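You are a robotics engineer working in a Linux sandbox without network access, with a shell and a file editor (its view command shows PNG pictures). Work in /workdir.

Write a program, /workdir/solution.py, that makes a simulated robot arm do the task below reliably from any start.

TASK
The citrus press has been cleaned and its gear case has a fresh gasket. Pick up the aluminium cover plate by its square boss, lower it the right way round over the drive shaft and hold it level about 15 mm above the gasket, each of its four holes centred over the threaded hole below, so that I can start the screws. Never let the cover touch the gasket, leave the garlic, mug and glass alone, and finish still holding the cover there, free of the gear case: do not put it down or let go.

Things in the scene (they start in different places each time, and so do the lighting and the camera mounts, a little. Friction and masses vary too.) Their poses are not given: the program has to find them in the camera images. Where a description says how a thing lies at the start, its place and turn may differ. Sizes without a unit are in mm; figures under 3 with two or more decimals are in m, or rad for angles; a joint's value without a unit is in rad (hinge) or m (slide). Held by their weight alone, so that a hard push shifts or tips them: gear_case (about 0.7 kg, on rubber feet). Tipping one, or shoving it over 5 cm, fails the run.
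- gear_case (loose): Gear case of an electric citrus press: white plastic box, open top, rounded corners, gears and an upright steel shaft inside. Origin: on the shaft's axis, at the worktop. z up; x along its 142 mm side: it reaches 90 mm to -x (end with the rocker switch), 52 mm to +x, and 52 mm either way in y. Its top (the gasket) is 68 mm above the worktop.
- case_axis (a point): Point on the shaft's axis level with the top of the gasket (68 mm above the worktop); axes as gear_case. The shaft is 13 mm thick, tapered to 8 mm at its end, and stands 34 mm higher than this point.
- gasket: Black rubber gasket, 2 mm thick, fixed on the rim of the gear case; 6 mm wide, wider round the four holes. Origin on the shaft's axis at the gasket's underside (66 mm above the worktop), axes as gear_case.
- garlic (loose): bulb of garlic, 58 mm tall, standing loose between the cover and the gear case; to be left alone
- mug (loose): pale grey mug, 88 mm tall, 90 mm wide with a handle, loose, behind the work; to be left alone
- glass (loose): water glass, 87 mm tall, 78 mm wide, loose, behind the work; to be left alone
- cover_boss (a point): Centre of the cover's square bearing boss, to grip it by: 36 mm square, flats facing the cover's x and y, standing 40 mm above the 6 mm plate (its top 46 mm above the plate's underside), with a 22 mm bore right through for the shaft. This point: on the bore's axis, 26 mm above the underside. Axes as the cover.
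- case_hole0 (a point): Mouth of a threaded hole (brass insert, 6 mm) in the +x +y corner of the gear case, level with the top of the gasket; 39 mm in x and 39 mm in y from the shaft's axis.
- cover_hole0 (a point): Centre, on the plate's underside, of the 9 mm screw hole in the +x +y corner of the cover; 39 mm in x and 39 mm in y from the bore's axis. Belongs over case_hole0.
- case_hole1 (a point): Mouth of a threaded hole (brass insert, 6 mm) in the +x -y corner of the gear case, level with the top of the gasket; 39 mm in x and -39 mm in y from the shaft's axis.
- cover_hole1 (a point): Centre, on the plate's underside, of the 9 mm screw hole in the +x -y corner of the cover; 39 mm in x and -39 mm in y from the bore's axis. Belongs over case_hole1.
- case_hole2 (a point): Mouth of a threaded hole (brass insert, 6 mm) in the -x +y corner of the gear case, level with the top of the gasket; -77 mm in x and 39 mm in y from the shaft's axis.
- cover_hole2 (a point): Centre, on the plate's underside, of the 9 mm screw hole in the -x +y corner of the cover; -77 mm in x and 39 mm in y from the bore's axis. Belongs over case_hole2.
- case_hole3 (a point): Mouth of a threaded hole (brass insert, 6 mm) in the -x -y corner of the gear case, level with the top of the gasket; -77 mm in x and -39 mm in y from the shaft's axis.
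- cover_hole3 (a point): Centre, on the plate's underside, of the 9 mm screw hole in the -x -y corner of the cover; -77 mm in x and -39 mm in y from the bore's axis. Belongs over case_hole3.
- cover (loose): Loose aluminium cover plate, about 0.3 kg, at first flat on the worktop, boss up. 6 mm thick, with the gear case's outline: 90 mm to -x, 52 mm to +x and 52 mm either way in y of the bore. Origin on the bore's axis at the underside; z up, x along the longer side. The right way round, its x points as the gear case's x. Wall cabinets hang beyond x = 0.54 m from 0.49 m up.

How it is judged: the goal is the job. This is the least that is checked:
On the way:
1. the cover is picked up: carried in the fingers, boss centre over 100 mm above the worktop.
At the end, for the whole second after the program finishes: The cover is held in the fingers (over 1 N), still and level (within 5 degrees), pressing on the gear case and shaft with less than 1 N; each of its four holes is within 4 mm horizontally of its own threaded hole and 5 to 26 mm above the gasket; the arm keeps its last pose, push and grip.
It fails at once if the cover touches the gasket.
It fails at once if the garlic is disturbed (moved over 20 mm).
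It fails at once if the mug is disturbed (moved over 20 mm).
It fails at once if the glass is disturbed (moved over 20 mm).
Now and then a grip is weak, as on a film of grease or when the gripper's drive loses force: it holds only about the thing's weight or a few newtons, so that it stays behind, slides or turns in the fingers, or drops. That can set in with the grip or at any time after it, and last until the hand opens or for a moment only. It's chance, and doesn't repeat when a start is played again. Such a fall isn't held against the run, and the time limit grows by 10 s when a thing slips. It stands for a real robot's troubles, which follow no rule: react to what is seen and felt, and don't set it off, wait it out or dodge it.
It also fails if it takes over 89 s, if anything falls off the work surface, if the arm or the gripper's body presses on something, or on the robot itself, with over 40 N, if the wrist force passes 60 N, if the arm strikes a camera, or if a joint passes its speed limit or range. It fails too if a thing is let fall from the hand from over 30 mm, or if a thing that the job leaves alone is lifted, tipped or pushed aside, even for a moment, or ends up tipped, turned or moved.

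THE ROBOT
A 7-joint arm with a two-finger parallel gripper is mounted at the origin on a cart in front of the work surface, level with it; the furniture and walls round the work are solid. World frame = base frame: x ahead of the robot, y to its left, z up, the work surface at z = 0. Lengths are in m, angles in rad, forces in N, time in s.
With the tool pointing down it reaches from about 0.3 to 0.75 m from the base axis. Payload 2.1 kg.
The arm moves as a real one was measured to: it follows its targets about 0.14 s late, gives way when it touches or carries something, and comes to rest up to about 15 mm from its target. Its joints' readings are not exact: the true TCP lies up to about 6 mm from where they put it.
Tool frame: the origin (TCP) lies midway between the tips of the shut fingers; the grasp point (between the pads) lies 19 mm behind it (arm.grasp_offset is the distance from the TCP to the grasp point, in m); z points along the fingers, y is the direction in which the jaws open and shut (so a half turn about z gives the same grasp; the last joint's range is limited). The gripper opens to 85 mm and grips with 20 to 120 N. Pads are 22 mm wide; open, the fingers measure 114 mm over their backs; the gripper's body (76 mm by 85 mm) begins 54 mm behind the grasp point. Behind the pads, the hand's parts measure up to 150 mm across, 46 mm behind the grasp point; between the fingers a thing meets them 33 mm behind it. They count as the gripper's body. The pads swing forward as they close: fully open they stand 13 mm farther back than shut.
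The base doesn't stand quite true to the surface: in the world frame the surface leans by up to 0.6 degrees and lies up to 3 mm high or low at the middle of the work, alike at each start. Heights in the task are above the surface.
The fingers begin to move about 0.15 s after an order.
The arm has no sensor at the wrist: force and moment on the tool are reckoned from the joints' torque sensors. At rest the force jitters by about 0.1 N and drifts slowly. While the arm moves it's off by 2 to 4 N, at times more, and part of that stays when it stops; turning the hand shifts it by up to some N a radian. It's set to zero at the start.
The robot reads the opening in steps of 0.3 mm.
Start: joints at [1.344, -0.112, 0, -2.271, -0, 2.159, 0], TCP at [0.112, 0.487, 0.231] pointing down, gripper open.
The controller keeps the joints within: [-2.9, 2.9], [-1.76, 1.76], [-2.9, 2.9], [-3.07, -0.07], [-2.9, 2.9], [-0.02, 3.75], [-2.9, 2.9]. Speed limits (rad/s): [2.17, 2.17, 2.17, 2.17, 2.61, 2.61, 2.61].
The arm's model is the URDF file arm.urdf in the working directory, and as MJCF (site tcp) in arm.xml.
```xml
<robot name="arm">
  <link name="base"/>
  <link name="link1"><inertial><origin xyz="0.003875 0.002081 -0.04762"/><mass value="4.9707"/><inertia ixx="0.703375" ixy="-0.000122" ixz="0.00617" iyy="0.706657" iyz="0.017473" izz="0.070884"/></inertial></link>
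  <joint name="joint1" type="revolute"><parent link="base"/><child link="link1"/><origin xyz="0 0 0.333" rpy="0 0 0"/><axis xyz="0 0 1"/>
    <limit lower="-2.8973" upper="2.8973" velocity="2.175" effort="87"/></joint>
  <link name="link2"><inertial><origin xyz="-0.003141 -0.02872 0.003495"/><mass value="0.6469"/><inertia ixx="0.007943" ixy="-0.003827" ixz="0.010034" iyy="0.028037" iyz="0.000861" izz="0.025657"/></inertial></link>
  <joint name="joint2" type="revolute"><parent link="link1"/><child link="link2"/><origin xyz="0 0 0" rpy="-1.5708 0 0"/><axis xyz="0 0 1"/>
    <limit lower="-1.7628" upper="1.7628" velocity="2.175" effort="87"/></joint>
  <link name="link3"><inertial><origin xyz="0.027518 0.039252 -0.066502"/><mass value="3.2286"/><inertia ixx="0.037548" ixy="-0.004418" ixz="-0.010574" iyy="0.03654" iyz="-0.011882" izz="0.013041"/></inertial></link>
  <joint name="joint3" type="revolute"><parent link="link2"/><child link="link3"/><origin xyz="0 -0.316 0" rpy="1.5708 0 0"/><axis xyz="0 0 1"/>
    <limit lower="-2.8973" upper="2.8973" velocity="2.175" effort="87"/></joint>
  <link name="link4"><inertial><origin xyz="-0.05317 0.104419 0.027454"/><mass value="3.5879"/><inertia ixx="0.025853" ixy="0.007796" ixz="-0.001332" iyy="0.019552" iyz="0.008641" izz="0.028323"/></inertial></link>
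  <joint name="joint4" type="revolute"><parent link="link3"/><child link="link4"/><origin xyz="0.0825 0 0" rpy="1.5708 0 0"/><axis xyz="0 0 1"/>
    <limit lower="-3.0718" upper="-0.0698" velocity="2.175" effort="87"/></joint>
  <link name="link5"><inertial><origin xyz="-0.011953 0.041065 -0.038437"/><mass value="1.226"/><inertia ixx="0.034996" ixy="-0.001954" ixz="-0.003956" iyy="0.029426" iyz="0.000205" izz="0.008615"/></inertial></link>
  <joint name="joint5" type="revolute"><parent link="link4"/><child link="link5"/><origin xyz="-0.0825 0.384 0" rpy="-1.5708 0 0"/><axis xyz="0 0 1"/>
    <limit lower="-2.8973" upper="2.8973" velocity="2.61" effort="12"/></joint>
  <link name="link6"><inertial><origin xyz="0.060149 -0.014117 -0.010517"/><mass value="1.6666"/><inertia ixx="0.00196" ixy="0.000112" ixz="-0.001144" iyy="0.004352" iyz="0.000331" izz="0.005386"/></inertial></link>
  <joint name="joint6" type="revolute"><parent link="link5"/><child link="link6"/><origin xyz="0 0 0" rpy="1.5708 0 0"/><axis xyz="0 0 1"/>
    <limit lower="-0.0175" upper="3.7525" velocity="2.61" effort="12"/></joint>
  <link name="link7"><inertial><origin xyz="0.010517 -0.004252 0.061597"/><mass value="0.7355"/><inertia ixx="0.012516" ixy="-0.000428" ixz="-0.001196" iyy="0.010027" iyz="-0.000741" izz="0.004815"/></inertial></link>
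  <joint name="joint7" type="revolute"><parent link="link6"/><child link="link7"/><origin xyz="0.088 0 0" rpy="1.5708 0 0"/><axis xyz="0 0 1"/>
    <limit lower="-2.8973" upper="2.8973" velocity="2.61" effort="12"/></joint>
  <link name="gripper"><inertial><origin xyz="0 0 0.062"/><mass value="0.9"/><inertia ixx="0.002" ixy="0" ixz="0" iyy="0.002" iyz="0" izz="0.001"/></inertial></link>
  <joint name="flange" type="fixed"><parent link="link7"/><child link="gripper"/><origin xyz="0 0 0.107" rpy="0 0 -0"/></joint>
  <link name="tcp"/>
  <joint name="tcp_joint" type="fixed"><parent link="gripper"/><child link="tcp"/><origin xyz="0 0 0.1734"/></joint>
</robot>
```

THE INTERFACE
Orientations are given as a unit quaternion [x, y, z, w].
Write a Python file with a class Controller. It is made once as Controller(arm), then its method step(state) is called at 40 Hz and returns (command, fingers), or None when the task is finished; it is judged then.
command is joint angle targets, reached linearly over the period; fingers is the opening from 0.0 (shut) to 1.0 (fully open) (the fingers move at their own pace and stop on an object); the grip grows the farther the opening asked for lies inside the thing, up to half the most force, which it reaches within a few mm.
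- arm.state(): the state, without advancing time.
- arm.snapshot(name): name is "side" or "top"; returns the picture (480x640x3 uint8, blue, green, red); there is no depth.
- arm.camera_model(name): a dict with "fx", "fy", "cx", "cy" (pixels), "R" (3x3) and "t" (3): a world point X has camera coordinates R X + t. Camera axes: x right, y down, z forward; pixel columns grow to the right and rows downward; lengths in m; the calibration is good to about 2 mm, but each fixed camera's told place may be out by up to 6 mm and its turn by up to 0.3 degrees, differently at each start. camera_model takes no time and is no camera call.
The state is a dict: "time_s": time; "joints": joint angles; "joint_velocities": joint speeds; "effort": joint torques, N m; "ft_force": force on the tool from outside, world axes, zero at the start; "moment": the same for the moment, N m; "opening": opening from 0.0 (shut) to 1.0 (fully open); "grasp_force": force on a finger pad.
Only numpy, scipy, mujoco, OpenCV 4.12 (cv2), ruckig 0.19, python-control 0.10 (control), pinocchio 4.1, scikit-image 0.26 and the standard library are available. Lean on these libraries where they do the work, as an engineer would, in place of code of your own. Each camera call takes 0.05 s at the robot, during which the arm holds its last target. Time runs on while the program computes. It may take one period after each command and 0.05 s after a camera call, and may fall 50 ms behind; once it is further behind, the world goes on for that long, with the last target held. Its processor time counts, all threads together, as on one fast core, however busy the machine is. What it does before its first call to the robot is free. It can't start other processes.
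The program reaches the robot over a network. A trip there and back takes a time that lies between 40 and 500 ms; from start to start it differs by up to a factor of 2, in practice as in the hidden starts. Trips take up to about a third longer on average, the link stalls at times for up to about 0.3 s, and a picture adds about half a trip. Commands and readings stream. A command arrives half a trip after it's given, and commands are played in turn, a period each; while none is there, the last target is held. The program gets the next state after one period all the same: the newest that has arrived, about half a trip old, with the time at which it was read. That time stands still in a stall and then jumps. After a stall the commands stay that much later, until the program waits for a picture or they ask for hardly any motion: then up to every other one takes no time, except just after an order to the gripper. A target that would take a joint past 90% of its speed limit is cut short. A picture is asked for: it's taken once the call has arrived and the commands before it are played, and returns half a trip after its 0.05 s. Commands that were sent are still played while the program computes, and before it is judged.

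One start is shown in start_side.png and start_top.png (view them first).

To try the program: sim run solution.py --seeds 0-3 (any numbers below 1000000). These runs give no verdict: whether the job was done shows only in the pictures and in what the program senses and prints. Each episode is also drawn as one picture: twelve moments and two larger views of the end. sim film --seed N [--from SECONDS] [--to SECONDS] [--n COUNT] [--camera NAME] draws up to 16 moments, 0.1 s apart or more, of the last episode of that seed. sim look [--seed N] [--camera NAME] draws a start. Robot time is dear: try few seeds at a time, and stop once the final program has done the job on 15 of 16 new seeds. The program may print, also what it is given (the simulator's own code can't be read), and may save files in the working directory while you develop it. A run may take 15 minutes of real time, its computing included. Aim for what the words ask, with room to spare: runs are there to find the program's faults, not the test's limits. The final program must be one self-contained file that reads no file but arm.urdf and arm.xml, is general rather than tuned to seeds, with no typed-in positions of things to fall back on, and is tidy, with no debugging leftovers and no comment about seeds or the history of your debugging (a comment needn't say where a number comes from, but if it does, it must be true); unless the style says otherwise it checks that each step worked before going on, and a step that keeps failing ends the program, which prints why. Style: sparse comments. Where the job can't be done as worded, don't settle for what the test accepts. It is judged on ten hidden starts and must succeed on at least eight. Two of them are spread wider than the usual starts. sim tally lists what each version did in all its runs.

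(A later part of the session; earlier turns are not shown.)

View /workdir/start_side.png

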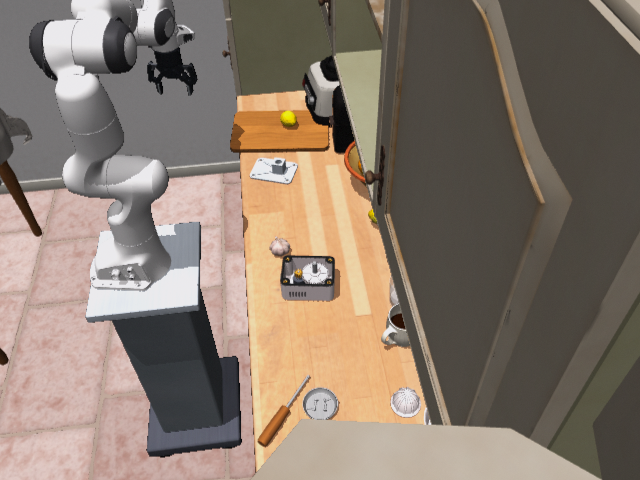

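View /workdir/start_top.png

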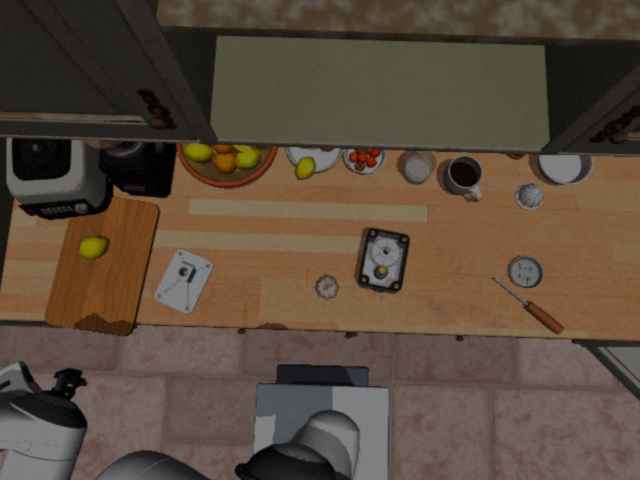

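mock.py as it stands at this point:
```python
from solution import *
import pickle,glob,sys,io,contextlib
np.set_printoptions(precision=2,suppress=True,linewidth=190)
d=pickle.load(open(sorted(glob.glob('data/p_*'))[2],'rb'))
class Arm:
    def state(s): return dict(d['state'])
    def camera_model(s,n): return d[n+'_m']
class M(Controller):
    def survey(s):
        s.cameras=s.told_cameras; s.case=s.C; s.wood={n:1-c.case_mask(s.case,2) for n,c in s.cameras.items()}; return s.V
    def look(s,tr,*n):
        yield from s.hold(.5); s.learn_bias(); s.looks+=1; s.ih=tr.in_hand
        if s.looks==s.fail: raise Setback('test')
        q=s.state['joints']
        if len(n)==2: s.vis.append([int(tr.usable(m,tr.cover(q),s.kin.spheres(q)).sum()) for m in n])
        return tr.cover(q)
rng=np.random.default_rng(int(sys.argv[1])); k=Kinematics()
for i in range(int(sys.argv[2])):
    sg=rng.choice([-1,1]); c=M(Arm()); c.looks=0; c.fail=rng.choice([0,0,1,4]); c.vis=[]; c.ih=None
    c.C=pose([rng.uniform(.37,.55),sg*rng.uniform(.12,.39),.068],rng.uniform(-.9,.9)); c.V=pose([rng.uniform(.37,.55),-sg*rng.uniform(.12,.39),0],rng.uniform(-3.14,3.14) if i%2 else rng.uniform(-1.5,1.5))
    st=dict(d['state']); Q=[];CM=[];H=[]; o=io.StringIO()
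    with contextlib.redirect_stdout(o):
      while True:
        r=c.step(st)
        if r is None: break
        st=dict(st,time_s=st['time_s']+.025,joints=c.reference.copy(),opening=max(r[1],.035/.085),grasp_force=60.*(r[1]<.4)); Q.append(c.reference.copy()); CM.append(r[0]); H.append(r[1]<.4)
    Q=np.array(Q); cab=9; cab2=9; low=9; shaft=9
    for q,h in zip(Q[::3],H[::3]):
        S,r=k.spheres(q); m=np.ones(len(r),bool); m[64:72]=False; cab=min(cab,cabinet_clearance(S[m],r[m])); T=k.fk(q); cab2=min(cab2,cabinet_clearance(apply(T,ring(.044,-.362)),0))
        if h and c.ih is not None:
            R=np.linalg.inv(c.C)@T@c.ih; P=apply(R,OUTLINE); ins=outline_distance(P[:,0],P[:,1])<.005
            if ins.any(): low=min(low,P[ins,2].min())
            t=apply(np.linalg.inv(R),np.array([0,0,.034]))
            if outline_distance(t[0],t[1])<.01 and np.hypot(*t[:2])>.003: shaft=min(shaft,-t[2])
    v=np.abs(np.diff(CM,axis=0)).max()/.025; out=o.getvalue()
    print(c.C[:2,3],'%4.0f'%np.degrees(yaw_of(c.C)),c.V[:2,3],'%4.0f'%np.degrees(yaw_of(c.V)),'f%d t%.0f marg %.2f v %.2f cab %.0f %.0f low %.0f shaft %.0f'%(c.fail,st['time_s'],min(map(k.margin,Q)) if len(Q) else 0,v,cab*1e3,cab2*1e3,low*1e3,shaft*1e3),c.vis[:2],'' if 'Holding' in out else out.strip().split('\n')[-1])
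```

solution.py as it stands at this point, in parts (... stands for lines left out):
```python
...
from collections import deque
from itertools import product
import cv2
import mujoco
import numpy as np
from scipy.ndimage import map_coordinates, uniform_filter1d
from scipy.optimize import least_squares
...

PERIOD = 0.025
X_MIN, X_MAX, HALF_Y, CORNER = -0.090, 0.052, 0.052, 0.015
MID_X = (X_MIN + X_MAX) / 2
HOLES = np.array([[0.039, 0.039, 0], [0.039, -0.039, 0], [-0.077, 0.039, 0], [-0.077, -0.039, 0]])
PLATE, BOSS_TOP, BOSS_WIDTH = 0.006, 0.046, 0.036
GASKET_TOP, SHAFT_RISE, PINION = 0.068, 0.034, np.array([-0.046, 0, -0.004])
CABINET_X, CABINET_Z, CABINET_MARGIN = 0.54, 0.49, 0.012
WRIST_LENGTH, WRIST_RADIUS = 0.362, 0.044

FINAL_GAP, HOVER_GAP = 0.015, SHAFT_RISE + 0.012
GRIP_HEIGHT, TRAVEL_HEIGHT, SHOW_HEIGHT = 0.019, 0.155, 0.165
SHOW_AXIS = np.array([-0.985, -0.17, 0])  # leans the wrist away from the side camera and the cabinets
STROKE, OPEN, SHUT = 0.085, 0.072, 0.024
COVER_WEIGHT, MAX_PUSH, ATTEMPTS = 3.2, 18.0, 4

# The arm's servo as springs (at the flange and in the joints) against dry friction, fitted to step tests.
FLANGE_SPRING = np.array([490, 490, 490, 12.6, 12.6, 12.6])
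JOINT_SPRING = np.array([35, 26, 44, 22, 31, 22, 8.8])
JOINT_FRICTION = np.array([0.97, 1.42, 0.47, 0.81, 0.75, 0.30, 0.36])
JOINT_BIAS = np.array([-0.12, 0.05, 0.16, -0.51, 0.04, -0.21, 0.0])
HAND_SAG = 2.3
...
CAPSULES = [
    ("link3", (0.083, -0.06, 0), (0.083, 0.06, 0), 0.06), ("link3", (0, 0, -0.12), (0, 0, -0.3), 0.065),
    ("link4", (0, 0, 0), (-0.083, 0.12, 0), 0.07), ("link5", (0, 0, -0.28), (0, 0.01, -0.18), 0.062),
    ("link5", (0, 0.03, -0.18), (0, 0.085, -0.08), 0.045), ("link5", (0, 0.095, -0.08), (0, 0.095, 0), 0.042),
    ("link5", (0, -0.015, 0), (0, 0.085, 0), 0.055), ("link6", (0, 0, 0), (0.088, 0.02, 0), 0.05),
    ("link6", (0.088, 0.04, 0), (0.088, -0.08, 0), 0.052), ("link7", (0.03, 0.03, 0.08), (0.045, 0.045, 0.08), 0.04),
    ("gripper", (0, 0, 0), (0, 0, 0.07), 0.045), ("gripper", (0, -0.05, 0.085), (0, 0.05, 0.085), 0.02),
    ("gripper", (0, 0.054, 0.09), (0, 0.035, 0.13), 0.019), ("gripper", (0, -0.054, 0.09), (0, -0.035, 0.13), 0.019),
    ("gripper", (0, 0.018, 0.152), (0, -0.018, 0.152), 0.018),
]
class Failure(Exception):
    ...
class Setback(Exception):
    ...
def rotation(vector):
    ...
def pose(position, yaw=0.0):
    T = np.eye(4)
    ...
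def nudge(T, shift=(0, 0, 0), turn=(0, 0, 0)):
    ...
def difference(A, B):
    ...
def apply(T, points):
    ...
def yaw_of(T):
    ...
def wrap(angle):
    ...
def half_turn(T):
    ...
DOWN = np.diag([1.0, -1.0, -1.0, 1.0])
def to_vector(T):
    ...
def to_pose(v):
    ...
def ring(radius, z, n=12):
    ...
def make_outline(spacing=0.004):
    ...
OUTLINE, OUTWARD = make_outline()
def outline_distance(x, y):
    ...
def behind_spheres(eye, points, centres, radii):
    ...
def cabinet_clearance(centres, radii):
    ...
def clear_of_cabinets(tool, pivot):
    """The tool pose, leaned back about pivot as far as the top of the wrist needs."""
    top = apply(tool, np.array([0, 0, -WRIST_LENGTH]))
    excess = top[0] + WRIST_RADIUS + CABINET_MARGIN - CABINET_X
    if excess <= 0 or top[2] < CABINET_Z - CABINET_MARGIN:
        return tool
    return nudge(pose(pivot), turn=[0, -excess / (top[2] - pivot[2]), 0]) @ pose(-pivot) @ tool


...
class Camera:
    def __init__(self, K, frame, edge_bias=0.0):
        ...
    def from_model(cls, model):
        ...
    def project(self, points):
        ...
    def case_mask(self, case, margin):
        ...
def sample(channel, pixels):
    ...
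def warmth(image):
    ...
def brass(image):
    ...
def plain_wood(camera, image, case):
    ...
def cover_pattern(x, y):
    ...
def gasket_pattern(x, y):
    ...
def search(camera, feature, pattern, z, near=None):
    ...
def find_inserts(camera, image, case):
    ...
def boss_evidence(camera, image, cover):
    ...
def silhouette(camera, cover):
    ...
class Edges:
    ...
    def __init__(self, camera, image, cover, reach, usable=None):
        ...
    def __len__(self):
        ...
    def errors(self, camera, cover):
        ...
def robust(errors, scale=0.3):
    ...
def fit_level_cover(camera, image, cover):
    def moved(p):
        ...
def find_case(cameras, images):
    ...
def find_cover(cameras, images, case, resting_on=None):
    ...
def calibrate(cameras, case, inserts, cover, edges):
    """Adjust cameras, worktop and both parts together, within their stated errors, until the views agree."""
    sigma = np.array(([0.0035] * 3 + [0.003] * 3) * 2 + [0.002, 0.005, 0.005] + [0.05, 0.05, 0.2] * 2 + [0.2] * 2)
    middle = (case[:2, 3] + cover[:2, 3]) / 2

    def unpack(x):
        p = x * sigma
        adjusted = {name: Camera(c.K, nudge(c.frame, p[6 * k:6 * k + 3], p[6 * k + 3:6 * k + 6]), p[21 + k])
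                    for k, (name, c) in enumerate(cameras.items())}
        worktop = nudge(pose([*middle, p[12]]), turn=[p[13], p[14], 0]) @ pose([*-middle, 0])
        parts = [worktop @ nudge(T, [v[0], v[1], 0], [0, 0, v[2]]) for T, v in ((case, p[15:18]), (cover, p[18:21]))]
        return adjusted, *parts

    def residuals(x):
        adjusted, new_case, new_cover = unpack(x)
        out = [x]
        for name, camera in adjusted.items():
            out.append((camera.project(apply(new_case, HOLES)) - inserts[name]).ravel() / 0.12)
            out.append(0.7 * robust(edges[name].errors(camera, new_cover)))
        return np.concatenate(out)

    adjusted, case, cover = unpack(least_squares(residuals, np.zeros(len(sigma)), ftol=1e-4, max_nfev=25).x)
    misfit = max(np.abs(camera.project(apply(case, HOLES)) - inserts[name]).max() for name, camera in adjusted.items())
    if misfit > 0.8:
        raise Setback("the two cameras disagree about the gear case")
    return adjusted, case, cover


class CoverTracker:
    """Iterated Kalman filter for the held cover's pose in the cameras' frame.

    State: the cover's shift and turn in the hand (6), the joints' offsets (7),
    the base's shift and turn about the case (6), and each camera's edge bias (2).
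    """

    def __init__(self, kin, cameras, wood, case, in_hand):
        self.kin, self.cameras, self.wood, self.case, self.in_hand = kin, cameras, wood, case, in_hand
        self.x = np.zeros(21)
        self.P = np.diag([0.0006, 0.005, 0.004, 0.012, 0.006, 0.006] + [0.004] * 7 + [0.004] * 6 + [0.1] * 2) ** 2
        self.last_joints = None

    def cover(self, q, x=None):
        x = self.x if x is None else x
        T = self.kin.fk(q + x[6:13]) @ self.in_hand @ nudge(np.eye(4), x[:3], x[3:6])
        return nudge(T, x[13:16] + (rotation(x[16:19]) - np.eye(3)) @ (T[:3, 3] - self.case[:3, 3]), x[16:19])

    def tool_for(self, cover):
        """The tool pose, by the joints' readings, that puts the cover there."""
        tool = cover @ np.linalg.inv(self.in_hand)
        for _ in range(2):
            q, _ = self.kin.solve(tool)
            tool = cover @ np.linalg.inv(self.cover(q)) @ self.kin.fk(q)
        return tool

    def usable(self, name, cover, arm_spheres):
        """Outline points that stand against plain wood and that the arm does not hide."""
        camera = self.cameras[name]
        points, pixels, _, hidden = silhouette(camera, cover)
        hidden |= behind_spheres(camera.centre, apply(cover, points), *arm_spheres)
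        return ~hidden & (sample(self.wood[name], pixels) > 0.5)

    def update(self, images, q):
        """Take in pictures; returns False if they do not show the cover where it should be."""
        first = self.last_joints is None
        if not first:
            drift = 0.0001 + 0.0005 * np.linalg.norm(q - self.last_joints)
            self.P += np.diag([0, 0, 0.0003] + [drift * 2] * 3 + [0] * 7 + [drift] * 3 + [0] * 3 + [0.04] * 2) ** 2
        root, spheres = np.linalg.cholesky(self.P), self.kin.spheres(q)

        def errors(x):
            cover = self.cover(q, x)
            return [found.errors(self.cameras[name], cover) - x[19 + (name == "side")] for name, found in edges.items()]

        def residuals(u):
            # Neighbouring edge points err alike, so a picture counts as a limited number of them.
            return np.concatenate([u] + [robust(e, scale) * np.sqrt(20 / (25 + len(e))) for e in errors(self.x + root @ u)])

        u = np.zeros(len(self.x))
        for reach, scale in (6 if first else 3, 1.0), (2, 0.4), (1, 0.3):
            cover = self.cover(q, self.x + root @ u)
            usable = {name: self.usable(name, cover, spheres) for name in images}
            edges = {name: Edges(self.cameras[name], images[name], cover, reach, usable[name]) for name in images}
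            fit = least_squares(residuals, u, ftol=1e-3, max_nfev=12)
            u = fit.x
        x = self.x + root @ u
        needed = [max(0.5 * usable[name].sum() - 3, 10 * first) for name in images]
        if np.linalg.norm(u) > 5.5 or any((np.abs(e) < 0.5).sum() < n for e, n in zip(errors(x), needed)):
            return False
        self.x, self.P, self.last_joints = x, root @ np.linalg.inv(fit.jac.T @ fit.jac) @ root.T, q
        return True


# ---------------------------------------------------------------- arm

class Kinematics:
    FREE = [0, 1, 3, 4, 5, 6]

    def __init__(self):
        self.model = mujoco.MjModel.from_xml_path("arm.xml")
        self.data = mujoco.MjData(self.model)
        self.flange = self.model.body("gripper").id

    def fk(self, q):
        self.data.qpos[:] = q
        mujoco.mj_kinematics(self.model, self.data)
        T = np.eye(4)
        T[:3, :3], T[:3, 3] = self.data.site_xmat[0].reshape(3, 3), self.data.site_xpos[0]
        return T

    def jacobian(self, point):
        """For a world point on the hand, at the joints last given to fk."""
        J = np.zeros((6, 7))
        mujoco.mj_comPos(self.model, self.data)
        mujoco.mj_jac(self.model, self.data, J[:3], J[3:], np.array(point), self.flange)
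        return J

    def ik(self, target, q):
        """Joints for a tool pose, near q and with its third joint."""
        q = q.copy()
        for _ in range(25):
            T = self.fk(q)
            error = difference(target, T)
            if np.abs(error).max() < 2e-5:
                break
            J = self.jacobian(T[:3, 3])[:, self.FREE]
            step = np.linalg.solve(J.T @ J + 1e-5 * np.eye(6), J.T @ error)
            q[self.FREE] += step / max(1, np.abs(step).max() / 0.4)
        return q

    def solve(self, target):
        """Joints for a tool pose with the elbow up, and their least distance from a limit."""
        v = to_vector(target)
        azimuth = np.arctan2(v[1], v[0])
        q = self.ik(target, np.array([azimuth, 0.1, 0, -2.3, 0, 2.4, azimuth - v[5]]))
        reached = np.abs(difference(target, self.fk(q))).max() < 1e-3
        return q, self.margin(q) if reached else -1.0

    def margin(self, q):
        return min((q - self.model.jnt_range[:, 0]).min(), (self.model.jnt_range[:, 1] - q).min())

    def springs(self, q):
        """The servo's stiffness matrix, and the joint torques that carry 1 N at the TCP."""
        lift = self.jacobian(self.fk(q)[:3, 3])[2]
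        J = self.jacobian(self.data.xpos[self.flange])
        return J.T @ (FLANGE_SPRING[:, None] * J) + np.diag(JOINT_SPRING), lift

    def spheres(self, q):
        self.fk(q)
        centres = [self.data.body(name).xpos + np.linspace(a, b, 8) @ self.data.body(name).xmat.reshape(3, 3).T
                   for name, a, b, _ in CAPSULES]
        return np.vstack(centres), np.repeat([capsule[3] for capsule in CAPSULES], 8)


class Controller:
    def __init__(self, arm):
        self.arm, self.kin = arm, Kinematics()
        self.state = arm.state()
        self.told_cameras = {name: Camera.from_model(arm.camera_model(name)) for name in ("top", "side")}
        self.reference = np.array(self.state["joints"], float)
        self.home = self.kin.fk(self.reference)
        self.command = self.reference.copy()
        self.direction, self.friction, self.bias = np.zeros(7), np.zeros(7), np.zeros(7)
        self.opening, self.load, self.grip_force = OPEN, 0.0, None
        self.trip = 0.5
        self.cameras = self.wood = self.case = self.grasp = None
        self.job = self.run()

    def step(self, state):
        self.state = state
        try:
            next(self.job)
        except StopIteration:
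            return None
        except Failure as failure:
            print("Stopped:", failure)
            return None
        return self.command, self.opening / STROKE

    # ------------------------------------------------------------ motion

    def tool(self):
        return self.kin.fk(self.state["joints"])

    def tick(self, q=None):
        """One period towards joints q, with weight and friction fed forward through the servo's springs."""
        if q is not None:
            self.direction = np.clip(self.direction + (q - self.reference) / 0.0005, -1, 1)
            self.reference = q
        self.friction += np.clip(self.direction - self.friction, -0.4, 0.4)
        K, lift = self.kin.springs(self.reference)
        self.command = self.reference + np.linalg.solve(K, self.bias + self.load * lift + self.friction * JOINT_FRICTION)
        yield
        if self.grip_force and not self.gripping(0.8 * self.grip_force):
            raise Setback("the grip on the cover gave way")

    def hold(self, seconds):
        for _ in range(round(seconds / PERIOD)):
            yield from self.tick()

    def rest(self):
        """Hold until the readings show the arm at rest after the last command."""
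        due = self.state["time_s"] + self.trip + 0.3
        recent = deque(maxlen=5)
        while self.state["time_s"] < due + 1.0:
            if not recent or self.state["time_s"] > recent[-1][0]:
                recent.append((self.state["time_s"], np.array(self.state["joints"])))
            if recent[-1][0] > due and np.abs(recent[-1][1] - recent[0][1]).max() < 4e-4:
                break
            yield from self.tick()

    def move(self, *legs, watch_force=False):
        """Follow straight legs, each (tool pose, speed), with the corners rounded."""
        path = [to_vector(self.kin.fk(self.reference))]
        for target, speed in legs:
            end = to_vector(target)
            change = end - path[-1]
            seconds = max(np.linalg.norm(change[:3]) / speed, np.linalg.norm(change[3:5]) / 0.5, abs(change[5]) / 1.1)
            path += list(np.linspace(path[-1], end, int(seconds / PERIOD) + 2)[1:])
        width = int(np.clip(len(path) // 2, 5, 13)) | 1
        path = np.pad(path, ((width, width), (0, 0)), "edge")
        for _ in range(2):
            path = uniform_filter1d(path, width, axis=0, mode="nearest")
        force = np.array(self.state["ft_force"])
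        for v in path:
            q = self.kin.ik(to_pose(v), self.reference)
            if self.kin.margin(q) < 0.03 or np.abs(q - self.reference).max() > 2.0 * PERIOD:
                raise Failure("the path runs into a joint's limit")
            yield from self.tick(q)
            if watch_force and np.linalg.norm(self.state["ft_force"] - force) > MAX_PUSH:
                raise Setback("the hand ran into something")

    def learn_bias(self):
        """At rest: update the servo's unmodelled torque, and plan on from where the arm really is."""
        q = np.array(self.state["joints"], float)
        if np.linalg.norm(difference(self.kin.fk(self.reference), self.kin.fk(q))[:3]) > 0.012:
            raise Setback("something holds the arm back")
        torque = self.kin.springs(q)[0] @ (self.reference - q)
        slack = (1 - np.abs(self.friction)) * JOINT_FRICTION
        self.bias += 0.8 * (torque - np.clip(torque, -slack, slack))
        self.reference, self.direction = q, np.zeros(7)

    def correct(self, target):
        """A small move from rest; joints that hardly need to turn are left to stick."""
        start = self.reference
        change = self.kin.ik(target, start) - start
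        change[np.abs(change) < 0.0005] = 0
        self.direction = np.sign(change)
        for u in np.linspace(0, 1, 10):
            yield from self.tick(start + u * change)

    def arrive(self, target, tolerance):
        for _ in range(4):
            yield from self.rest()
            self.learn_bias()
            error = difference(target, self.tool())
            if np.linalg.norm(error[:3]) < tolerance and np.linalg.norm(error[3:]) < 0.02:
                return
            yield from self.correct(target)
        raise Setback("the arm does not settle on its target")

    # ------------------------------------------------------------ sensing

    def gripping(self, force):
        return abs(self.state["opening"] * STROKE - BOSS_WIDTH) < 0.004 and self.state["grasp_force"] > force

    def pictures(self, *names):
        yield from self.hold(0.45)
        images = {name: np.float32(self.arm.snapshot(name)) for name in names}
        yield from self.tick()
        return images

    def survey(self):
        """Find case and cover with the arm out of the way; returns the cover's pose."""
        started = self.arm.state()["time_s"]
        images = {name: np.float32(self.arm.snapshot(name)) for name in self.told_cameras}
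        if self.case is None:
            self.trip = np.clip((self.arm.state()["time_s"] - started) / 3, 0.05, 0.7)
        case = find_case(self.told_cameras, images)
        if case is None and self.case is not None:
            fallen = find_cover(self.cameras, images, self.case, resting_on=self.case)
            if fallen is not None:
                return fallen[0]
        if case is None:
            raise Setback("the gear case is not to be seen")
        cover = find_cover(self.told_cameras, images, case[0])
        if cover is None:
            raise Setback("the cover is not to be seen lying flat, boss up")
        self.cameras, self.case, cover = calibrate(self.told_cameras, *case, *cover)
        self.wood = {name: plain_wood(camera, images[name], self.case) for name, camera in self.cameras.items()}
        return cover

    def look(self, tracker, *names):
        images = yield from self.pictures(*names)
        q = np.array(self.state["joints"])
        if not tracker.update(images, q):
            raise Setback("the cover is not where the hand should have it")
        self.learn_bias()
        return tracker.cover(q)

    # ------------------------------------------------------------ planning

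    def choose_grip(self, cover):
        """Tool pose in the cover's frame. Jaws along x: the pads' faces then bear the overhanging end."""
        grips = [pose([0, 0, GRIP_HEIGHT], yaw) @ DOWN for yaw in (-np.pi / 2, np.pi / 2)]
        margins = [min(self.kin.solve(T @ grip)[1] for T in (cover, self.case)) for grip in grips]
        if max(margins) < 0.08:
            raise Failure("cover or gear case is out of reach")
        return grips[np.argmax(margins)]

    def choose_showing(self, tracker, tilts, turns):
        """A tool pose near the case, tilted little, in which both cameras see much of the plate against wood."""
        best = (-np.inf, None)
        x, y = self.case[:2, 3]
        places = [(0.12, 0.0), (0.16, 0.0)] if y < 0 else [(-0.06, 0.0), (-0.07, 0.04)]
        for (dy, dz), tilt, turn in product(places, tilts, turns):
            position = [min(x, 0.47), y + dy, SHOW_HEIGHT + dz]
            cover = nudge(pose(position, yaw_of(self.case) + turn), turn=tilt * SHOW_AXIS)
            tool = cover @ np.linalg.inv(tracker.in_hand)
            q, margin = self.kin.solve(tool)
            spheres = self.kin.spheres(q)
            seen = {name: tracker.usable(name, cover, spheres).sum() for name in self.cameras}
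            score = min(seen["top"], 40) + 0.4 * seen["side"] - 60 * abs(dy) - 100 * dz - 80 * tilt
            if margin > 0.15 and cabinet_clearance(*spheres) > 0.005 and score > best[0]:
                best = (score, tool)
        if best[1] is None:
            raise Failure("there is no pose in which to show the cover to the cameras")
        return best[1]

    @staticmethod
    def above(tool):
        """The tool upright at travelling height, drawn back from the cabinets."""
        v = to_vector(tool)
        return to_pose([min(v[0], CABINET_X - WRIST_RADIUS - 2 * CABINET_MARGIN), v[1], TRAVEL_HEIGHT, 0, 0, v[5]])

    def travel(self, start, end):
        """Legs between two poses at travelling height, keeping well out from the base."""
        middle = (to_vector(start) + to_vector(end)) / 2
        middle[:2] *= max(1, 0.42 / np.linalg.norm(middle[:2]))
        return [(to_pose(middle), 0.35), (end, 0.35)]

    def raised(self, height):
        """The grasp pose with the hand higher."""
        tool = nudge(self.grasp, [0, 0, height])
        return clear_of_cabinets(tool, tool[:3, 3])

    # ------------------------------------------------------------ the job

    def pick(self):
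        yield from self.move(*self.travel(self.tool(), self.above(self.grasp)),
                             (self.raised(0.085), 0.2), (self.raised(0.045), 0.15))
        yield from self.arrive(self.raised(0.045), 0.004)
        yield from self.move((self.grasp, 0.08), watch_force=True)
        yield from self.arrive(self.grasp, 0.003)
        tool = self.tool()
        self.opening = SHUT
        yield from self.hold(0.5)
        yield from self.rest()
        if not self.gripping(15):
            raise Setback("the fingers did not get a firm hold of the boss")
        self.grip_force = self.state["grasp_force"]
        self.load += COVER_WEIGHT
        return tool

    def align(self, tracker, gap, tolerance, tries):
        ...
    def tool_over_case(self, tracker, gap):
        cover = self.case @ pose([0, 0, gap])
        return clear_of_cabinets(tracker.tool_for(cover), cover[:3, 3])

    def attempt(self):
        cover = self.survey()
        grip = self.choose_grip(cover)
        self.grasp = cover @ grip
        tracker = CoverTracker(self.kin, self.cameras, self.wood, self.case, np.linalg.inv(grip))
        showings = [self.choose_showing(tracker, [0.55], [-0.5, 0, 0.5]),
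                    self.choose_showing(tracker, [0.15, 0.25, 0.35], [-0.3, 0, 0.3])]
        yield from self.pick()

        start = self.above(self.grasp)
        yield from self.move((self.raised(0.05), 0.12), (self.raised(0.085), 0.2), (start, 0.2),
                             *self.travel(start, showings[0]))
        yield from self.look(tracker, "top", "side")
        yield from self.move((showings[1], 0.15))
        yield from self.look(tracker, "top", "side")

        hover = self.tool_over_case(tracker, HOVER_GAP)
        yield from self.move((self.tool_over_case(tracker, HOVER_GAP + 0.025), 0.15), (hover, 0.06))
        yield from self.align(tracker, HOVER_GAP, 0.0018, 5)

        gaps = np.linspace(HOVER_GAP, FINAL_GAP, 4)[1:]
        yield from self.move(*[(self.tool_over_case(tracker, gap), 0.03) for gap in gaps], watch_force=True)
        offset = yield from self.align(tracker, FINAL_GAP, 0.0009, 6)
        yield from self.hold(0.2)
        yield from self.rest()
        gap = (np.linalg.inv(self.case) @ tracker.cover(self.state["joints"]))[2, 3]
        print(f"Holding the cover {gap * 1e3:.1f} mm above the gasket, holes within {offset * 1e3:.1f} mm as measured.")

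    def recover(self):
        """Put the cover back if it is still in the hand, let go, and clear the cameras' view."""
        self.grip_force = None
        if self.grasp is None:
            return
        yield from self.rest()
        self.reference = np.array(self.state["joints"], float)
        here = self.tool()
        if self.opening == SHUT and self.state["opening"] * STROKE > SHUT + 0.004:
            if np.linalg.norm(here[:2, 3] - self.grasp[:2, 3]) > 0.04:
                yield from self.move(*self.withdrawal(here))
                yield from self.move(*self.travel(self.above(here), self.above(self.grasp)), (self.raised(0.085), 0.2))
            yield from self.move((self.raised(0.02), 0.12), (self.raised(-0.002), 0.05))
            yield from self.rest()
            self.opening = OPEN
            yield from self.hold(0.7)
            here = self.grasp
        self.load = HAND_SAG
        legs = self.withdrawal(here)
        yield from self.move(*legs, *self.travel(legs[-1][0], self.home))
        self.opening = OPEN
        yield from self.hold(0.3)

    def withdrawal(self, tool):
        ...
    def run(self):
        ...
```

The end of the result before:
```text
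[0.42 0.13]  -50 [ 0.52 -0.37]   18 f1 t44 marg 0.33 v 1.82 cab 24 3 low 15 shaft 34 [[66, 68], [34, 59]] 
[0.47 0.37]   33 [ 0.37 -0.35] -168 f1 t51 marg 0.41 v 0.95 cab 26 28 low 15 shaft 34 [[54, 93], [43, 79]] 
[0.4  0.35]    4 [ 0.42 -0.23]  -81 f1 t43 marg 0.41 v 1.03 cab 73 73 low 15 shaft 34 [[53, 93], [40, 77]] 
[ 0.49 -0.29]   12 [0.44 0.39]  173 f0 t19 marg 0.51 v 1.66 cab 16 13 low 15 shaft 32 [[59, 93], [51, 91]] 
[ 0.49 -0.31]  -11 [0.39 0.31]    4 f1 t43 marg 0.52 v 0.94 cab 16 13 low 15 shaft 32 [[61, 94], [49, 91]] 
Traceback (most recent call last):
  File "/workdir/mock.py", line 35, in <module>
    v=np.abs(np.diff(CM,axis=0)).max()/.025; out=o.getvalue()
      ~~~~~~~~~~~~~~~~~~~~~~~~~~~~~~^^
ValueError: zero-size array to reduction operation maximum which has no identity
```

```bash
cd /workdir; python - <<'E'
s=open('solution.py').read()
def rep(a,b):
    global s
    assert s.count(a)==1,a
    s=s.replace(a,b)
rep('''    @staticmethod
    def above(tool):
        """The tool upright at travelling height, drawn back from the cabinets."""''','''    @staticmethod
    def above(tool, height=TRAVEL_HEIGHT):
        """The tool upright at that height, drawn back from the cabinets."""''')
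rep("v[1], TRAVEL_HEIGHT, 0, 0","v[1], height, 0, 0")
rep('''    # ------------------------------------------------------------ the job
''','''    def way_up(self):
        """Poses from just above the grasp, past the cabinets' edge, to travelling height."""
        low = self.raised(0.075)
        return [low, self.above(low, min(low[2, 3] + 0.015, TRAVEL_HEIGHT)), self.above(low)]

    def way_down(self, start):
        """Legs from a pose at travelling height to 45 mm above the grasp."""
        *lower, top = self.way_up()
        return self.travel(start, top) + [(T, 0.2) for T in reversed(lower)] + [(self.raised(0.045), 0.15)]

    # ------------------------------------------------------------ the job
''')
rep("""        yield from self.move(*self.travel(self.tool(), self.above(self.grasp)),
                             (self.raised(0.085), 0.2), (self.raised(0.045), 0.15))
""","""        yield from self.move(*self.way_down(self.tool()))
""")
rep("""        start = self.above(self.grasp)
        yield from self.move((self.raised(0.05), 0.12), (self.raised(0.085), 0.2), (start, 0.2),
                             *self.travel(start, showings[0]))
""","""        up = self.way_up()
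        yield from self.move((self.raised(0.045), 0.12), *[(T, 0.2) for T in up], *self.travel(up[-1], showings[0]))
""")
rep("""                yield from self.move(*self.withdrawal(here))
                yield from self.move(*self.travel(self.above(here), self.above(self.grasp)), (self.raised(0.085), 0.2))
""","""                yield from self.move(*self.withdrawal(here), *self.way_down(self.above(here)))
""")
open('solution.py','w').write(s)
s=open('mock.py').read()
rep("    Q=np.array(Q);","    if len(Q)<2: print(c.C[:2,3],np.degrees(yaw_of(c.C)),c.V[:2,3],np.degrees(yaw_of(c.V)),o.getvalue().strip()); continue\n    Q=np.array(Q);")
open('mock.py','w').write(s)
E
python mock.py 0 50
```

```text
[0.42 0.13]  -50 [ 0.52 -0.37]   18 f1 t44 marg 0.33 v 1.82 cab 24 7 low 15 shaft 34 [[66, 68], [34, 59]] 
[0.47 0.37]   33 [ 0.37 -0.35] -168 f1 t50 marg 0.41 v 0.95 cab 26 28 low 15 shaft 35 [[54, 93], [43, 79]] 
[0.4  0.35]    4 [ 0.42 -0.23]  -81 f1 t42 marg 0.41 v 1.03 cab 72 73 low 15 shaft 35 [[53, 93], [40, 77]] 
[ 0.49 -0.29]   12 [0.44 0.39]  173 f0 t19 marg 0.51 v 1.66 cab 16 13 low 15 shaft 33 [[59, 93], [51, 91]] 
[ 0.49 -0.31]  -11 [0.39 0.31]    4 f1 t42 marg 0.52 v 0.94 cab 16 13 low 15 shaft 32 [[61, 94], [49, 91]] 
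[ 0.46 -0.36] 44.76395086076216 [0.43 0.27] -64.09450954682778 Stopped: cover or gear case is out of reach
[0.43 0.23]   40 [ 0.41 -0.29]  -72 f1 t46 marg 0.42 v 1.07 cab 62 66 low 15 shaft 35 [[55, 93], [49, 67]] 
[ 0.51 -0.18]   39 [0.38 0.21] -126 f4 t49 marg 0.45 v 1.81 cab 13 6 low 15 shaft 17 [[50, 94], [35, 89]] 
[0.51 0.18]  -46 [ 0.44 -0.17]  -70 f0 t18 marg 0.42 v 1.36 cab 11 8 low 15 shaft 35 [[63, 76], [48, 62]] 
[0.42 0.3 ]  -31 [ 0.54 -0.22] -142 f1 t46 marg 0.46 v 0.85 cab 22 5 low 15 shaft 35 [[61, 84], [51, 65]] 
[0.54 0.24]   47 [ 0.46 -0.23]   21 f1 t42 marg 0.45 v 1.41 cab 8 5 low 15 shaft 24 [[58, 93], [44, 78]] 
[ 0.54 -0.24]   27 [0.46 0.26]  103 f4 t46 marg 0.57 v 1.48 cab 11 3 low 15 shaft 20 [[50, 93], [48, 92]] 
[ 0.5  -0.31]   45 [0.39 0.32]   73 f0 t18 marg 0.52 v 1.11 cab 14 10 low 15 shaft 33 [[41, 93], [24, 91]] 
[0.37 0.35]   50 [ 0.54 -0.16]  170 f4 t10 marg 0.45 v 2.00 cab 34 18 low 9000 shaft 9000 [] Stopped: the path runs into a joint's limit
[ 0.52 -0.25]  -28 [0.51 0.37]  -40 f4 t46 marg 0.57 v 0.85 cab 13 4 low 15 shaft 18 [[39, 93], [48, 90]] 
[ 0.45 -0.37]  -47 [0.5  0.29] -170 f1 t44 marg 0.51 v 1.80 cab 26 9 low 15 shaft 33 [[40, 94], [14, 83]] 
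[0.37 0.32]    1 [ 0.54 -0.14]   59 f1 t43 marg 0.30 v 1.80 cab 22 5 low 15 shaft 37 [[59, 93], [43, 74]] 
[0.43 0.24]   48 [ 0.47 -0.19]  -93 f0 t19 marg 0.46 v 0.84 cab 31 25 low 15 shaft 37 [[57, 93], [55, 68]] 
[ 0.41 -0.15]  -22 [0.48 0.27]   53 f4 t46 marg 0.42 v 0.91 cab 33 22 low 15 shaft 18 [[51, 93], [45, 90]] 
[ 0.42 -0.23]   33 [0.48 0.38]  -47 f1 t39 marg 0.25 v 1.43 cab 31 16 low 15 shaft 33 [[48, 93], [44, 90]] 
[ 0.48 -0.35]  -37 [0.44 0.37]  -79 f1 t38 marg 0.56 v 1.51 cab 22 19 low 15 shaft 32 [[47, 93], [30, 89]] 
[0.44 0.34] -50.53956378367858 [ 0.44 -0.14] 54.913394610153645 Stopped: cover or gear case is out of reach
[0.5  0.37]  -38 [ 0.53 -0.14]  -20 f0 t19 marg 0.45 v 1.12 cab 12 11 low 15 shaft 39 [[50, 89], [45, 69]] 
[ 0.46 -0.38]   28 [0.43 0.19]  131 f0 t18 marg 0.51 v 1.12 cab 39 38 low 15 shaft 33 [[48, 93], [23, 91]] 
[0.46 0.21]   51 [ 0.43 -0.17]   65 f4 t9 marg 0.40 v 1.99 cab 64 69 low 9000 shaft 9000 [] Stopped: the path runs into a joint's limit
[ 0.49 -0.38]   44 [0.5  0.35]  -91 f4 t53 marg 0.38 v 1.55 cab 15 8 low 15 shaft 15 [[41, 94], [0, 88]] 
[0.49 0.31]  -34 [ 0.44 -0.37]   11 f0 t19 marg 0.41 v 1.34 cab 13 12 low 15 shaft 37 [[63, 85], [51, 66]] 
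[0.4  0.26]    2 [ 0.39 -0.39]   26 f1 t44 marg 0.40 v 1.52 cab 83 89 low 15 shaft 39 [[56, 93], [44, 64]] 
[ 0.51 -0.38]    9 [0.43 0.17]   30 f0 t18 marg 0.50 v 1.33 cab 13 8 low 15 shaft 34 [[48, 93], [30, 89]] 
[0.47 0.28]   48 [ 0.38 -0.25]   88 f0 t9 marg 0.36 v 1.98 cab 101 107 low 9000 shaft 9000 [] Stopped: the path runs into a joint's limit
[ 0.44 -0.14]   23 [0.39 0.23]   64 f0 t18 marg 0.49 v 0.92 cab 56 56 low 15 shaft 34 [[56, 94], [50, 91]] 
[ 0.53 -0.33]   43 [0.39 0.14] -155 f0 t19 marg 0.40 v 1.33 cab 11 5 low 15 shaft 24 [[43, 93], [30, 90]] 
[ 0.48 -0.25]  -35 [0.49 0.21]   36 f4 t47 marg 0.58 v 0.81 cab 17 12 low 15 shaft 18 [[65, 92], [46, 90]] 
[ 0.46 -0.33]  -42 [0.47 0.17]  111 f0 t18 marg 0.54 v 1.17 cab 29 25 low 15 shaft 34 [[49, 92], [30, 88]] 
[0.55 0.17]   48 [ 0.51 -0.25]   54 f0 t19 marg 0.45 v 1.92 cab 7 4 low 15 shaft 19 [[66, 93], [37, 75]] 
[ 0.49 -0.37]  -45 [0.52 0.22]  -63 f1 t40 marg 0.57 v 1.37 cab 16 5 low 15 shaft 33 [[41, 93], [10, 83]] 
[0.51 0.25]   -8 [ 0.53 -0.14]   36 f4 t9 marg 0.45 v 1.99 cab 28 19 low 9000 shaft 9000 [] Stopped: the path runs into a joint's limit
[ 0.51 -0.21]   31 [0.41 0.22]  -30 f4 t44 marg 0.36 v 1.63 cab 13 6 low 15 shaft 17 [[53, 93], [46, 90]] 
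[ 0.39 -0.23]  -52 [0.5  0.35]  -62 f1 t39 marg 0.32 v 1.35 cab 26 8 low 15 shaft 34 [[38, 93], [35, 89]] 
[ 0.52 -0.39]   35 [0.45 0.38]  171 f1 t42 marg 0.56 v 1.33 cab 13 6 low 15 shaft 34 [[59, 93], [24, 90]] 
[ 0.51 -0.37]   -2 [0.53 0.31]  -35 f1 t40 marg 0.57 v 1.14 cab 14 5 low 15 shaft 34 [[59, 93], [43, 90]] 
[ 0.47 -0.15]  -11 [0.38 0.25]  -26 f4 t43 marg 0.48 v 1.00 cab 25 24 low 15 shaft 20 [[69, 93], [45, 90]] 
[0.48 0.15]   45 [ 0.49 -0.34]   68 f0 t19 marg 0.41 v 1.97 cab 20 22 low 15 shaft 35 [[61, 85], [40, 59]] 
[0.38 0.31]    7 [ 0.52 -0.26]  113 f1 t10 marg 0.45 v 1.98 cab 33 19 low 9000 shaft 9000 [] Stopped: the path runs into a joint's limit
[0.43 0.17]  -11 [ 0.51 -0.24]   15 f4 t48 marg 0.46 v 1.77 cab 25 9 low 15 shaft 22 [[59, 81], [45, 55]] 
[0.5 0.2]  -32 [ 0.53 -0.27]   -6 f0 t19 marg 0.44 v 1.30 cab 11 10 low 15 shaft 37 [[69, 79], [48, 62]] 
[0.39 0.31]  -18 [ 0.4 -0.3]  -24 f4 t49 marg 0.42 v 1.24 cab 78 80 low 15 shaft 18 [[57, 93], [47, 64]] 
[0.54 0.17]    1 [ 0.37 -0.16]  138 f0 t22 marg 0.31 v 0.91 cab 7 4 low 15 shaft 22 [[69, 93], [49, 69]] 
[ 0.47 -0.18]    6 [0.37 0.31]   37 f4 t47 marg 0.47 v 0.89 cab 27 26 low 15 shaft 20 [[51, 93], [45, 90]] 
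[0.48 0.14]  -26 [ 0.47 -0.23]  177 f1 t48 marg 0.46 v 0.91 cab 16 16 low 15 shaft 39 [[68, 74], [35, 57]]
```

```bash
cd /workdir; python - <<'E'
s=open('solution.py').read()
def rep(a,b):
    global s
    assert s.count(a)==1,a
    s=s.replace(a,b)
a=s.index("        path = [to_vector(self.kin.fk"); b=s.index("            if watch_force and")
s=s[:a]+'''        start, joints, times = to_vector(self.kin.fk(self.reference)), [self.reference], [0.0]
        for target, speed in legs:
            change = to_vector(target) - start
            seconds = max(np.linalg.norm(change[:3]) / speed, np.linalg.norm(change[3:5]) / 0.5, 1e-3)
            n = int(max(seconds / 0.1, abs(change[5]) / 0.15)) + 1
            for _ in range(n):
                start = start + change / n
                joints.append(self.kin.ik(to_pose(start), joints[-1]))
                times.append(times[-1] + max(seconds / n, np.abs(joints[-1] - joints[-2]).max() / JOINT_SPEED))
        if min(map(self.kin.margin, joints)) < 0.03:
            raise Failure("the path runs into a joint's limit")
        width = int(np.clip(times[-1] / PERIOD / 2, 5, 13)) | 1
        ticks = np.arange(-width, times[-1] / PERIOD + width + 1) * PERIOD
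        path = np.column_stack([np.interp(ticks, times, joint) for joint in np.transpose(joints)])
        for _ in range(2):
            path = uniform_filter1d(path, width, axis=0, mode="nearest")
        force = np.array(self.state["ft_force"])
        for q in path:
            yield from self.tick(q)
'''+s[b:]
rep("COVER_WEIGHT, MAX_PUSH, ATTEMPTS = 3.2, 18.0, 4","COVER_WEIGHT, MAX_PUSH, JOINT_SPEED, ATTEMPTS = 3.2, 18.0, 1.1, 4")
rep("0.54, 0.49, 0.012","0.54, 0.49, 0.018")
rep('''    if excess <= 0 or top[2] < CABINET_Z - CABINET_MARGIN:
        return tool
    return nudge(pose(pivot), turn=[0, -excess / (top[2] - pivot[2]), 0])''','''    lean = max(excess, 0) / (top[2] - pivot[2]) * np.clip((top[2] - CABINET_Z + CABINET_MARGIN) / 0.008 + 1, 0, 1)
    return nudge(pose(pivot), turn=[0, -lean, 0])''')
rep("WRIST_RADIUS - 2 * CABINET_MARGIN","WRIST_RADIUS - 1.5 * CABINET_MARGIN")
rep("        return clear_of_cabinets(tracker.tool_for(cover), cover[:3, 3])","        tool = tracker.tool_for(cover)\n        return tool if gap <= FINAL_GAP else clear_of_cabinets(tool, cover[:3, 3])")
rep("gaps = np.linspace(HOVER_GAP, FINAL_GAP, 4)[1:]","gaps = np.linspace(FINAL_GAP, HOVER_GAP, 4)[-2::-1]")
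rep('''Jaws along x: the pads' faces then bear the overhanging end."""
        grips = [pose([0, 0, GRIP_HEIGHT], yaw) @ DOWN for yaw in (-np.pi / 2, np.pi / 2)]
        margins = [min(self.kin.solve(T @ grip)[1] for T in (cover, self.case)) for grip in grips]
        if max(margins) < 0.08:
            raise Failure("cover or gear case is out of reach")
        return grips[np.argmax(margins)]
''','''Jaws along x if possible: the pads then bear the overhanging end."""
        for yaws in (-np.pi / 2, np.pi / 2), (0, np.pi):
            grips = [pose([0, 0, GRIP_HEIGHT], yaw) @ DOWN for yaw in yaws]
            margins = [min(self.kin.solve(T @ grip)[1] for T in (cover, self.case)) for grip in grips]
            if max(margins) > 0.2:
                return grips[np.argmax(margins)]
        raise Failure("cover or gear case is out of reach")
''')
rep("@ self.in_hand @ nudge(np.eye(4), x[:3], x[3:6])","@ nudge(np.eye(4), x[:3], x[3:6]) @ self.in_hand")
rep("[0.0006, 0.005, 0.004, 0.012, 0.006, 0.006]","[0.005, 0.0006, 0.004, 0.006, 0.012, 0.006]")
rep("low = self.raised(0.075)","low = self.raised(0.065)")
open('solution.py','w').write(s)
E
python mock.py 0 50 | cut -c1-150
```

```text
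[0.42 0.13]  -50 [ 0.52 -0.37]   18 f1 t44 marg 0.31 v 1.13 cab 27 14 low 15 shaft 35 [[66, 68], [34, 59]] 
[0.47 0.37]   33 [ 0.37 -0.35] -168 f1 t45 marg 0.42 v 1.11 cab 25 28 low 15 shaft 36 [[54, 93], [43, 79]] 
[0.4  0.35]    4 [ 0.42 -0.23]  -81 f1 t42 marg 0.42 v 1.03 cab 70 71 low 15 shaft 39 [[53, 93], [40, 77]] 
[ 0.49 -0.29]   12 [0.44 0.39]  173 f0 t19 marg 0.51 v 1.12 cab 19 19 low 15 shaft 32 [[59, 93], [51, 91]] 
[ 0.49 -0.31]  -11 [0.39 0.31]    4 f1 t40 marg 0.53 v 1.10 cab 20 19 low 15 shaft 32 [[61, 94], [49, 91]] 
[ 0.46 -0.36]   45 [0.43 0.27]  -64 f0 t19 marg 0.52 v 1.13 cab 39 40 low 15 shaft 33 [[45, 94], [27, 91]] 
[0.43 0.23]   40 [ 0.41 -0.29]  -72 f1 t42 marg 0.43 v 1.08 cab 62 66 low 15 shaft 36 [[55, 93], [49, 67]] 
[ 0.51 -0.18]   39 [0.38 0.21] -126 f4 t50 marg 0.45 v 1.11 cab 16 14 low 15 shaft 19 [[50, 94], [35, 89]] 
[0.51 0.18]  -46 [ 0.44 -0.17]  -70 f0 t18 marg 0.43 v 1.11 cab 15 18 low 15 shaft 34 [[63, 76], [48, 62]] 
[0.42 0.3 ]  -31 [ 0.54 -0.22] -142 f1 t43 marg 0.47 v 1.10 cab 25 12 low 15 shaft 37 [[61, 84], [51, 65]] 
[0.54 0.24]   47 [ 0.46 -0.23]   21 f1 t41 marg 0.46 v 1.11 cab 11 16 low 13 shaft 21 [[58, 93], [44, 78]] 
[ 0.54 -0.24]   27 [0.46 0.26]  103 f4 t46 marg 0.57 v 1.10 cab 14 12 low 11 shaft 18 [[50, 93], [48, 92]] 
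[ 0.5  -0.31]   45 [0.39 0.32]   73 f0 t17 marg 0.52 v 1.08 cab 18 19 low 15 shaft 31 [[41, 93], [24, 91]] 
[0.37 0.35]   50 [ 0.54 -0.16]  170 f4 t53 marg 0.46 v 1.12 cab 25 12 low 15 shaft 19 [[52, 93], [50, 71]] 
[ 0.52 -0.25]  -28 [0.51 0.37]  -40 f4 t45 marg 0.57 v 0.86 cab 16 13 low 15 shaft 19 [[39, 93], [48, 90]] 
[ 0.45 -0.37]  -47 [0.5  0.29] -170 f1 t43 marg 0.52 v 1.11 cab 30 16 low 15 shaft 33 [[40, 94], [14, 83]] 
[0.37 0.32]    1 [ 0.54 -0.14]   59 f1 t43 marg 0.30 v 1.12 cab 25 12 low 15 shaft 36 [[59, 93], [43, 74]] 
[0.43 0.24]   48 [ 0.47 -0.19]  -93 f0 t18 marg 0.46 v 1.02 cab 31 27 low 15 shaft 36 [[57, 93], [55, 68]] 
[ 0.41 -0.15]  -22 [0.48 0.27]   53 f4 t43 marg 0.42 v 0.98 cab 34 22 low 15 shaft 19 [[51, 93], [45, 90]] 
[ 0.42 -0.23]   33 [0.48 0.38]  -47 f1 t38 marg 0.25 v 1.10 cab 32 20 low 15 shaft 35 [[48, 93], [44, 90]] 
[ 0.48 -0.35]  -37 [0.44 0.37]  -79 f1 t38 marg 0.56 v 1.11 cab 22 19 low 15 shaft 33 [[47, 93], [30, 89]] 
[0.44 0.34]  -51 [ 0.44 -0.14]   55 f4 t51 marg 0.41 v 1.11 cab 48 51 low 15 shaft 25 [[41, 82], [46, 65]] 
[0.5  0.37]  -38 [ 0.53 -0.14]  -20 f0 t19 marg 0.46 v 1.08 cab 16 18 low 15 shaft 39 [[50, 89], [45, 69]] 
[ 0.46 -0.38]   28 [0.43 0.19]  131 f0 t17 marg 0.51 v 1.13 cab 39 38 low 15 shaft 32 [[48, 93], [23, 91]] 
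[0.46 0.21]   51 [ 0.43 -0.17]   65 f4 t48 marg 0.41 v 1.12 cab 31 34 low 15 shaft 14 [[57, 90], [42, 64]] 
[ 0.49 -0.38]   44 [0.5  0.35]  -91 f4 t52 marg 0.38 v 1.13 cab 18 15 low 15 shaft 20 [[41, 94], [0, 88]] 
[0.49 0.31]  -34 [ 0.44 -0.37]   11 f0 t19 marg 0.41 v 1.11 cab 16 18 low 15 shaft 37 [[63, 85], [51, 66]] 
[0.4  0.26]    2 [ 0.39 -0.39]   26 f1 t44 marg 0.41 v 1.13 cab 80 86 low 15 shaft 36 [[56, 93], [44, 64]] 
[ 0.51 -0.38]    9 [0.43 0.17]   30 f0 t17 marg 0.51 v 1.10 cab 17 19 low 15 shaft 34 [[48, 93], [30, 89]] 
[0.47 0.28]   48 [ 0.38 -0.25]   88 f0 t20 marg 0.37 v 1.12 cab 21 23 low 15 shaft 36 [[52, 93], [44, 67]] 
[ 0.44 -0.14]   23 [0.39 0.23]   64 f0 t17 marg 0.50 v 0.93 cab 55 56 low 15 shaft 34 [[56, 94], [50, 91]] 
[ 0.53 -0.33]   43 [0.39 0.14] -155 f0 t19 marg 0.40 v 1.11 cab 15 16 low 13 shaft 22 [[43, 93], [30, 90]] 
[ 0.48 -0.25]  -35 [0.49 0.21]   36 f4 t43 marg 0.58 v 1.03 cab 20 17 low 15 shaft 16 [[65, 92], [46, 90]] 
[ 0.46 -0.33]  -42 [0.47 0.17]  111 f0 t18 marg 0.54 v 1.13 cab 31 27 low 15 shaft 33 [[49, 92], [30, 88]] 
[0.55 0.17]   48 [ 0.51 -0.25]   54 f0 t19 marg 0.46 v 1.12 cab 10 16 low 11 shaft 17 [[66, 93], [37, 75]] 
[ 0.49 -0.37]  -45 [0.52 0.22]  -63 f1 t39 marg 0.57 v 1.11 cab 19 13 low 15 shaft 33 [[41, 93], [10, 83]] 
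[0.51 0.25]   -8 [ 0.53 -0.14]   36 f4 t49 marg 0.33 v 1.11 cab 17 12 low 15 shaft 19 [[63, 93], [57, 54]] 
[ 0.51 -0.21]   31 [0.41 0.22]  -30 f4 t44 marg 0.35 v 1.10 cab 16 13 low 15 shaft 15 [[53, 93], [46, 90]] 
[ 0.39 -0.23]  -52 [0.5  0.35]  -62 f1 t39 marg 0.33 v 1.10 cab 30 15 low 15 shaft 33 [[38, 93], [35, 89]] 
[ 0.52 -0.39]   35 [0.45 0.38]  171 f1 t40 marg 0.56 v 1.13 cab 16 17 low 15 shaft 30 [[59, 93], [24, 90]] 
[ 0.51 -0.37]   -2 [0.53 0.31]  -35 f1 t39 marg 0.57 v 1.10 cab 18 13 low 15 shaft 34 [[59, 93], [43, 90]] 
[ 0.47 -0.15]  -11 [0.38 0.25]  -26 f4 t42 marg 0.49 v 1.03 cab 25 24 low 15 shaft 19 [[69, 93], [45, 90]] 
[0.48 0.15]   45 [ 0.49 -0.34]   68 f0 t20 marg 0.42 v 1.12 cab 19 22 low 15 shaft 40 [[61, 85], [40, 59]] 
[0.38 0.31]    7 [ 0.52 -0.26]  113 f1 t48 marg 0.41 v 1.12 cab 27 14 low 15 shaft 38 [[54, 93], [45, 73]] 
[0.43 0.17]  -11 [ 0.51 -0.24]   15 f4 t48 marg 0.47 v 1.12 cab 28 16 low 15 shaft 16 [[59, 81], [45, 55]] 
[0.5 0.2]  -32 [ 0.53 -0.27]   -6 f0 t19 marg 0.45 v 1.10 cab 15 18 low 15 shaft 38 [[69, 79], [48, 62]] 
[0.39 0.31]  -18 [ 0.4 -0.3]  -24 f4 t49 marg 0.42 v 1.10 cab 75 77 low 15 shaft 19 [[57, 93], [47, 64]] 
[0.54 0.17]    1 [ 0.37 -0.16]  138 f0 t19 marg 0.32 v 1.11 cab 11 16 low 12 shaft 21 [[69, 93], [49, 69]] 
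[ 0.47 -0.18]    6 [0.37 0.31]   37 f4 t44 marg 0.48 v 1.10 cab 26 26 low 15 shaft 16 [[51, 93], [45, 90]] 
[0.48 0.14]  -26 [ 0.47 -0.23]  177 f1 t43 marg 0.47 v 1.11 cab 17 18 low 15 shaft 36 [[68, 74], [35, 57]]
```

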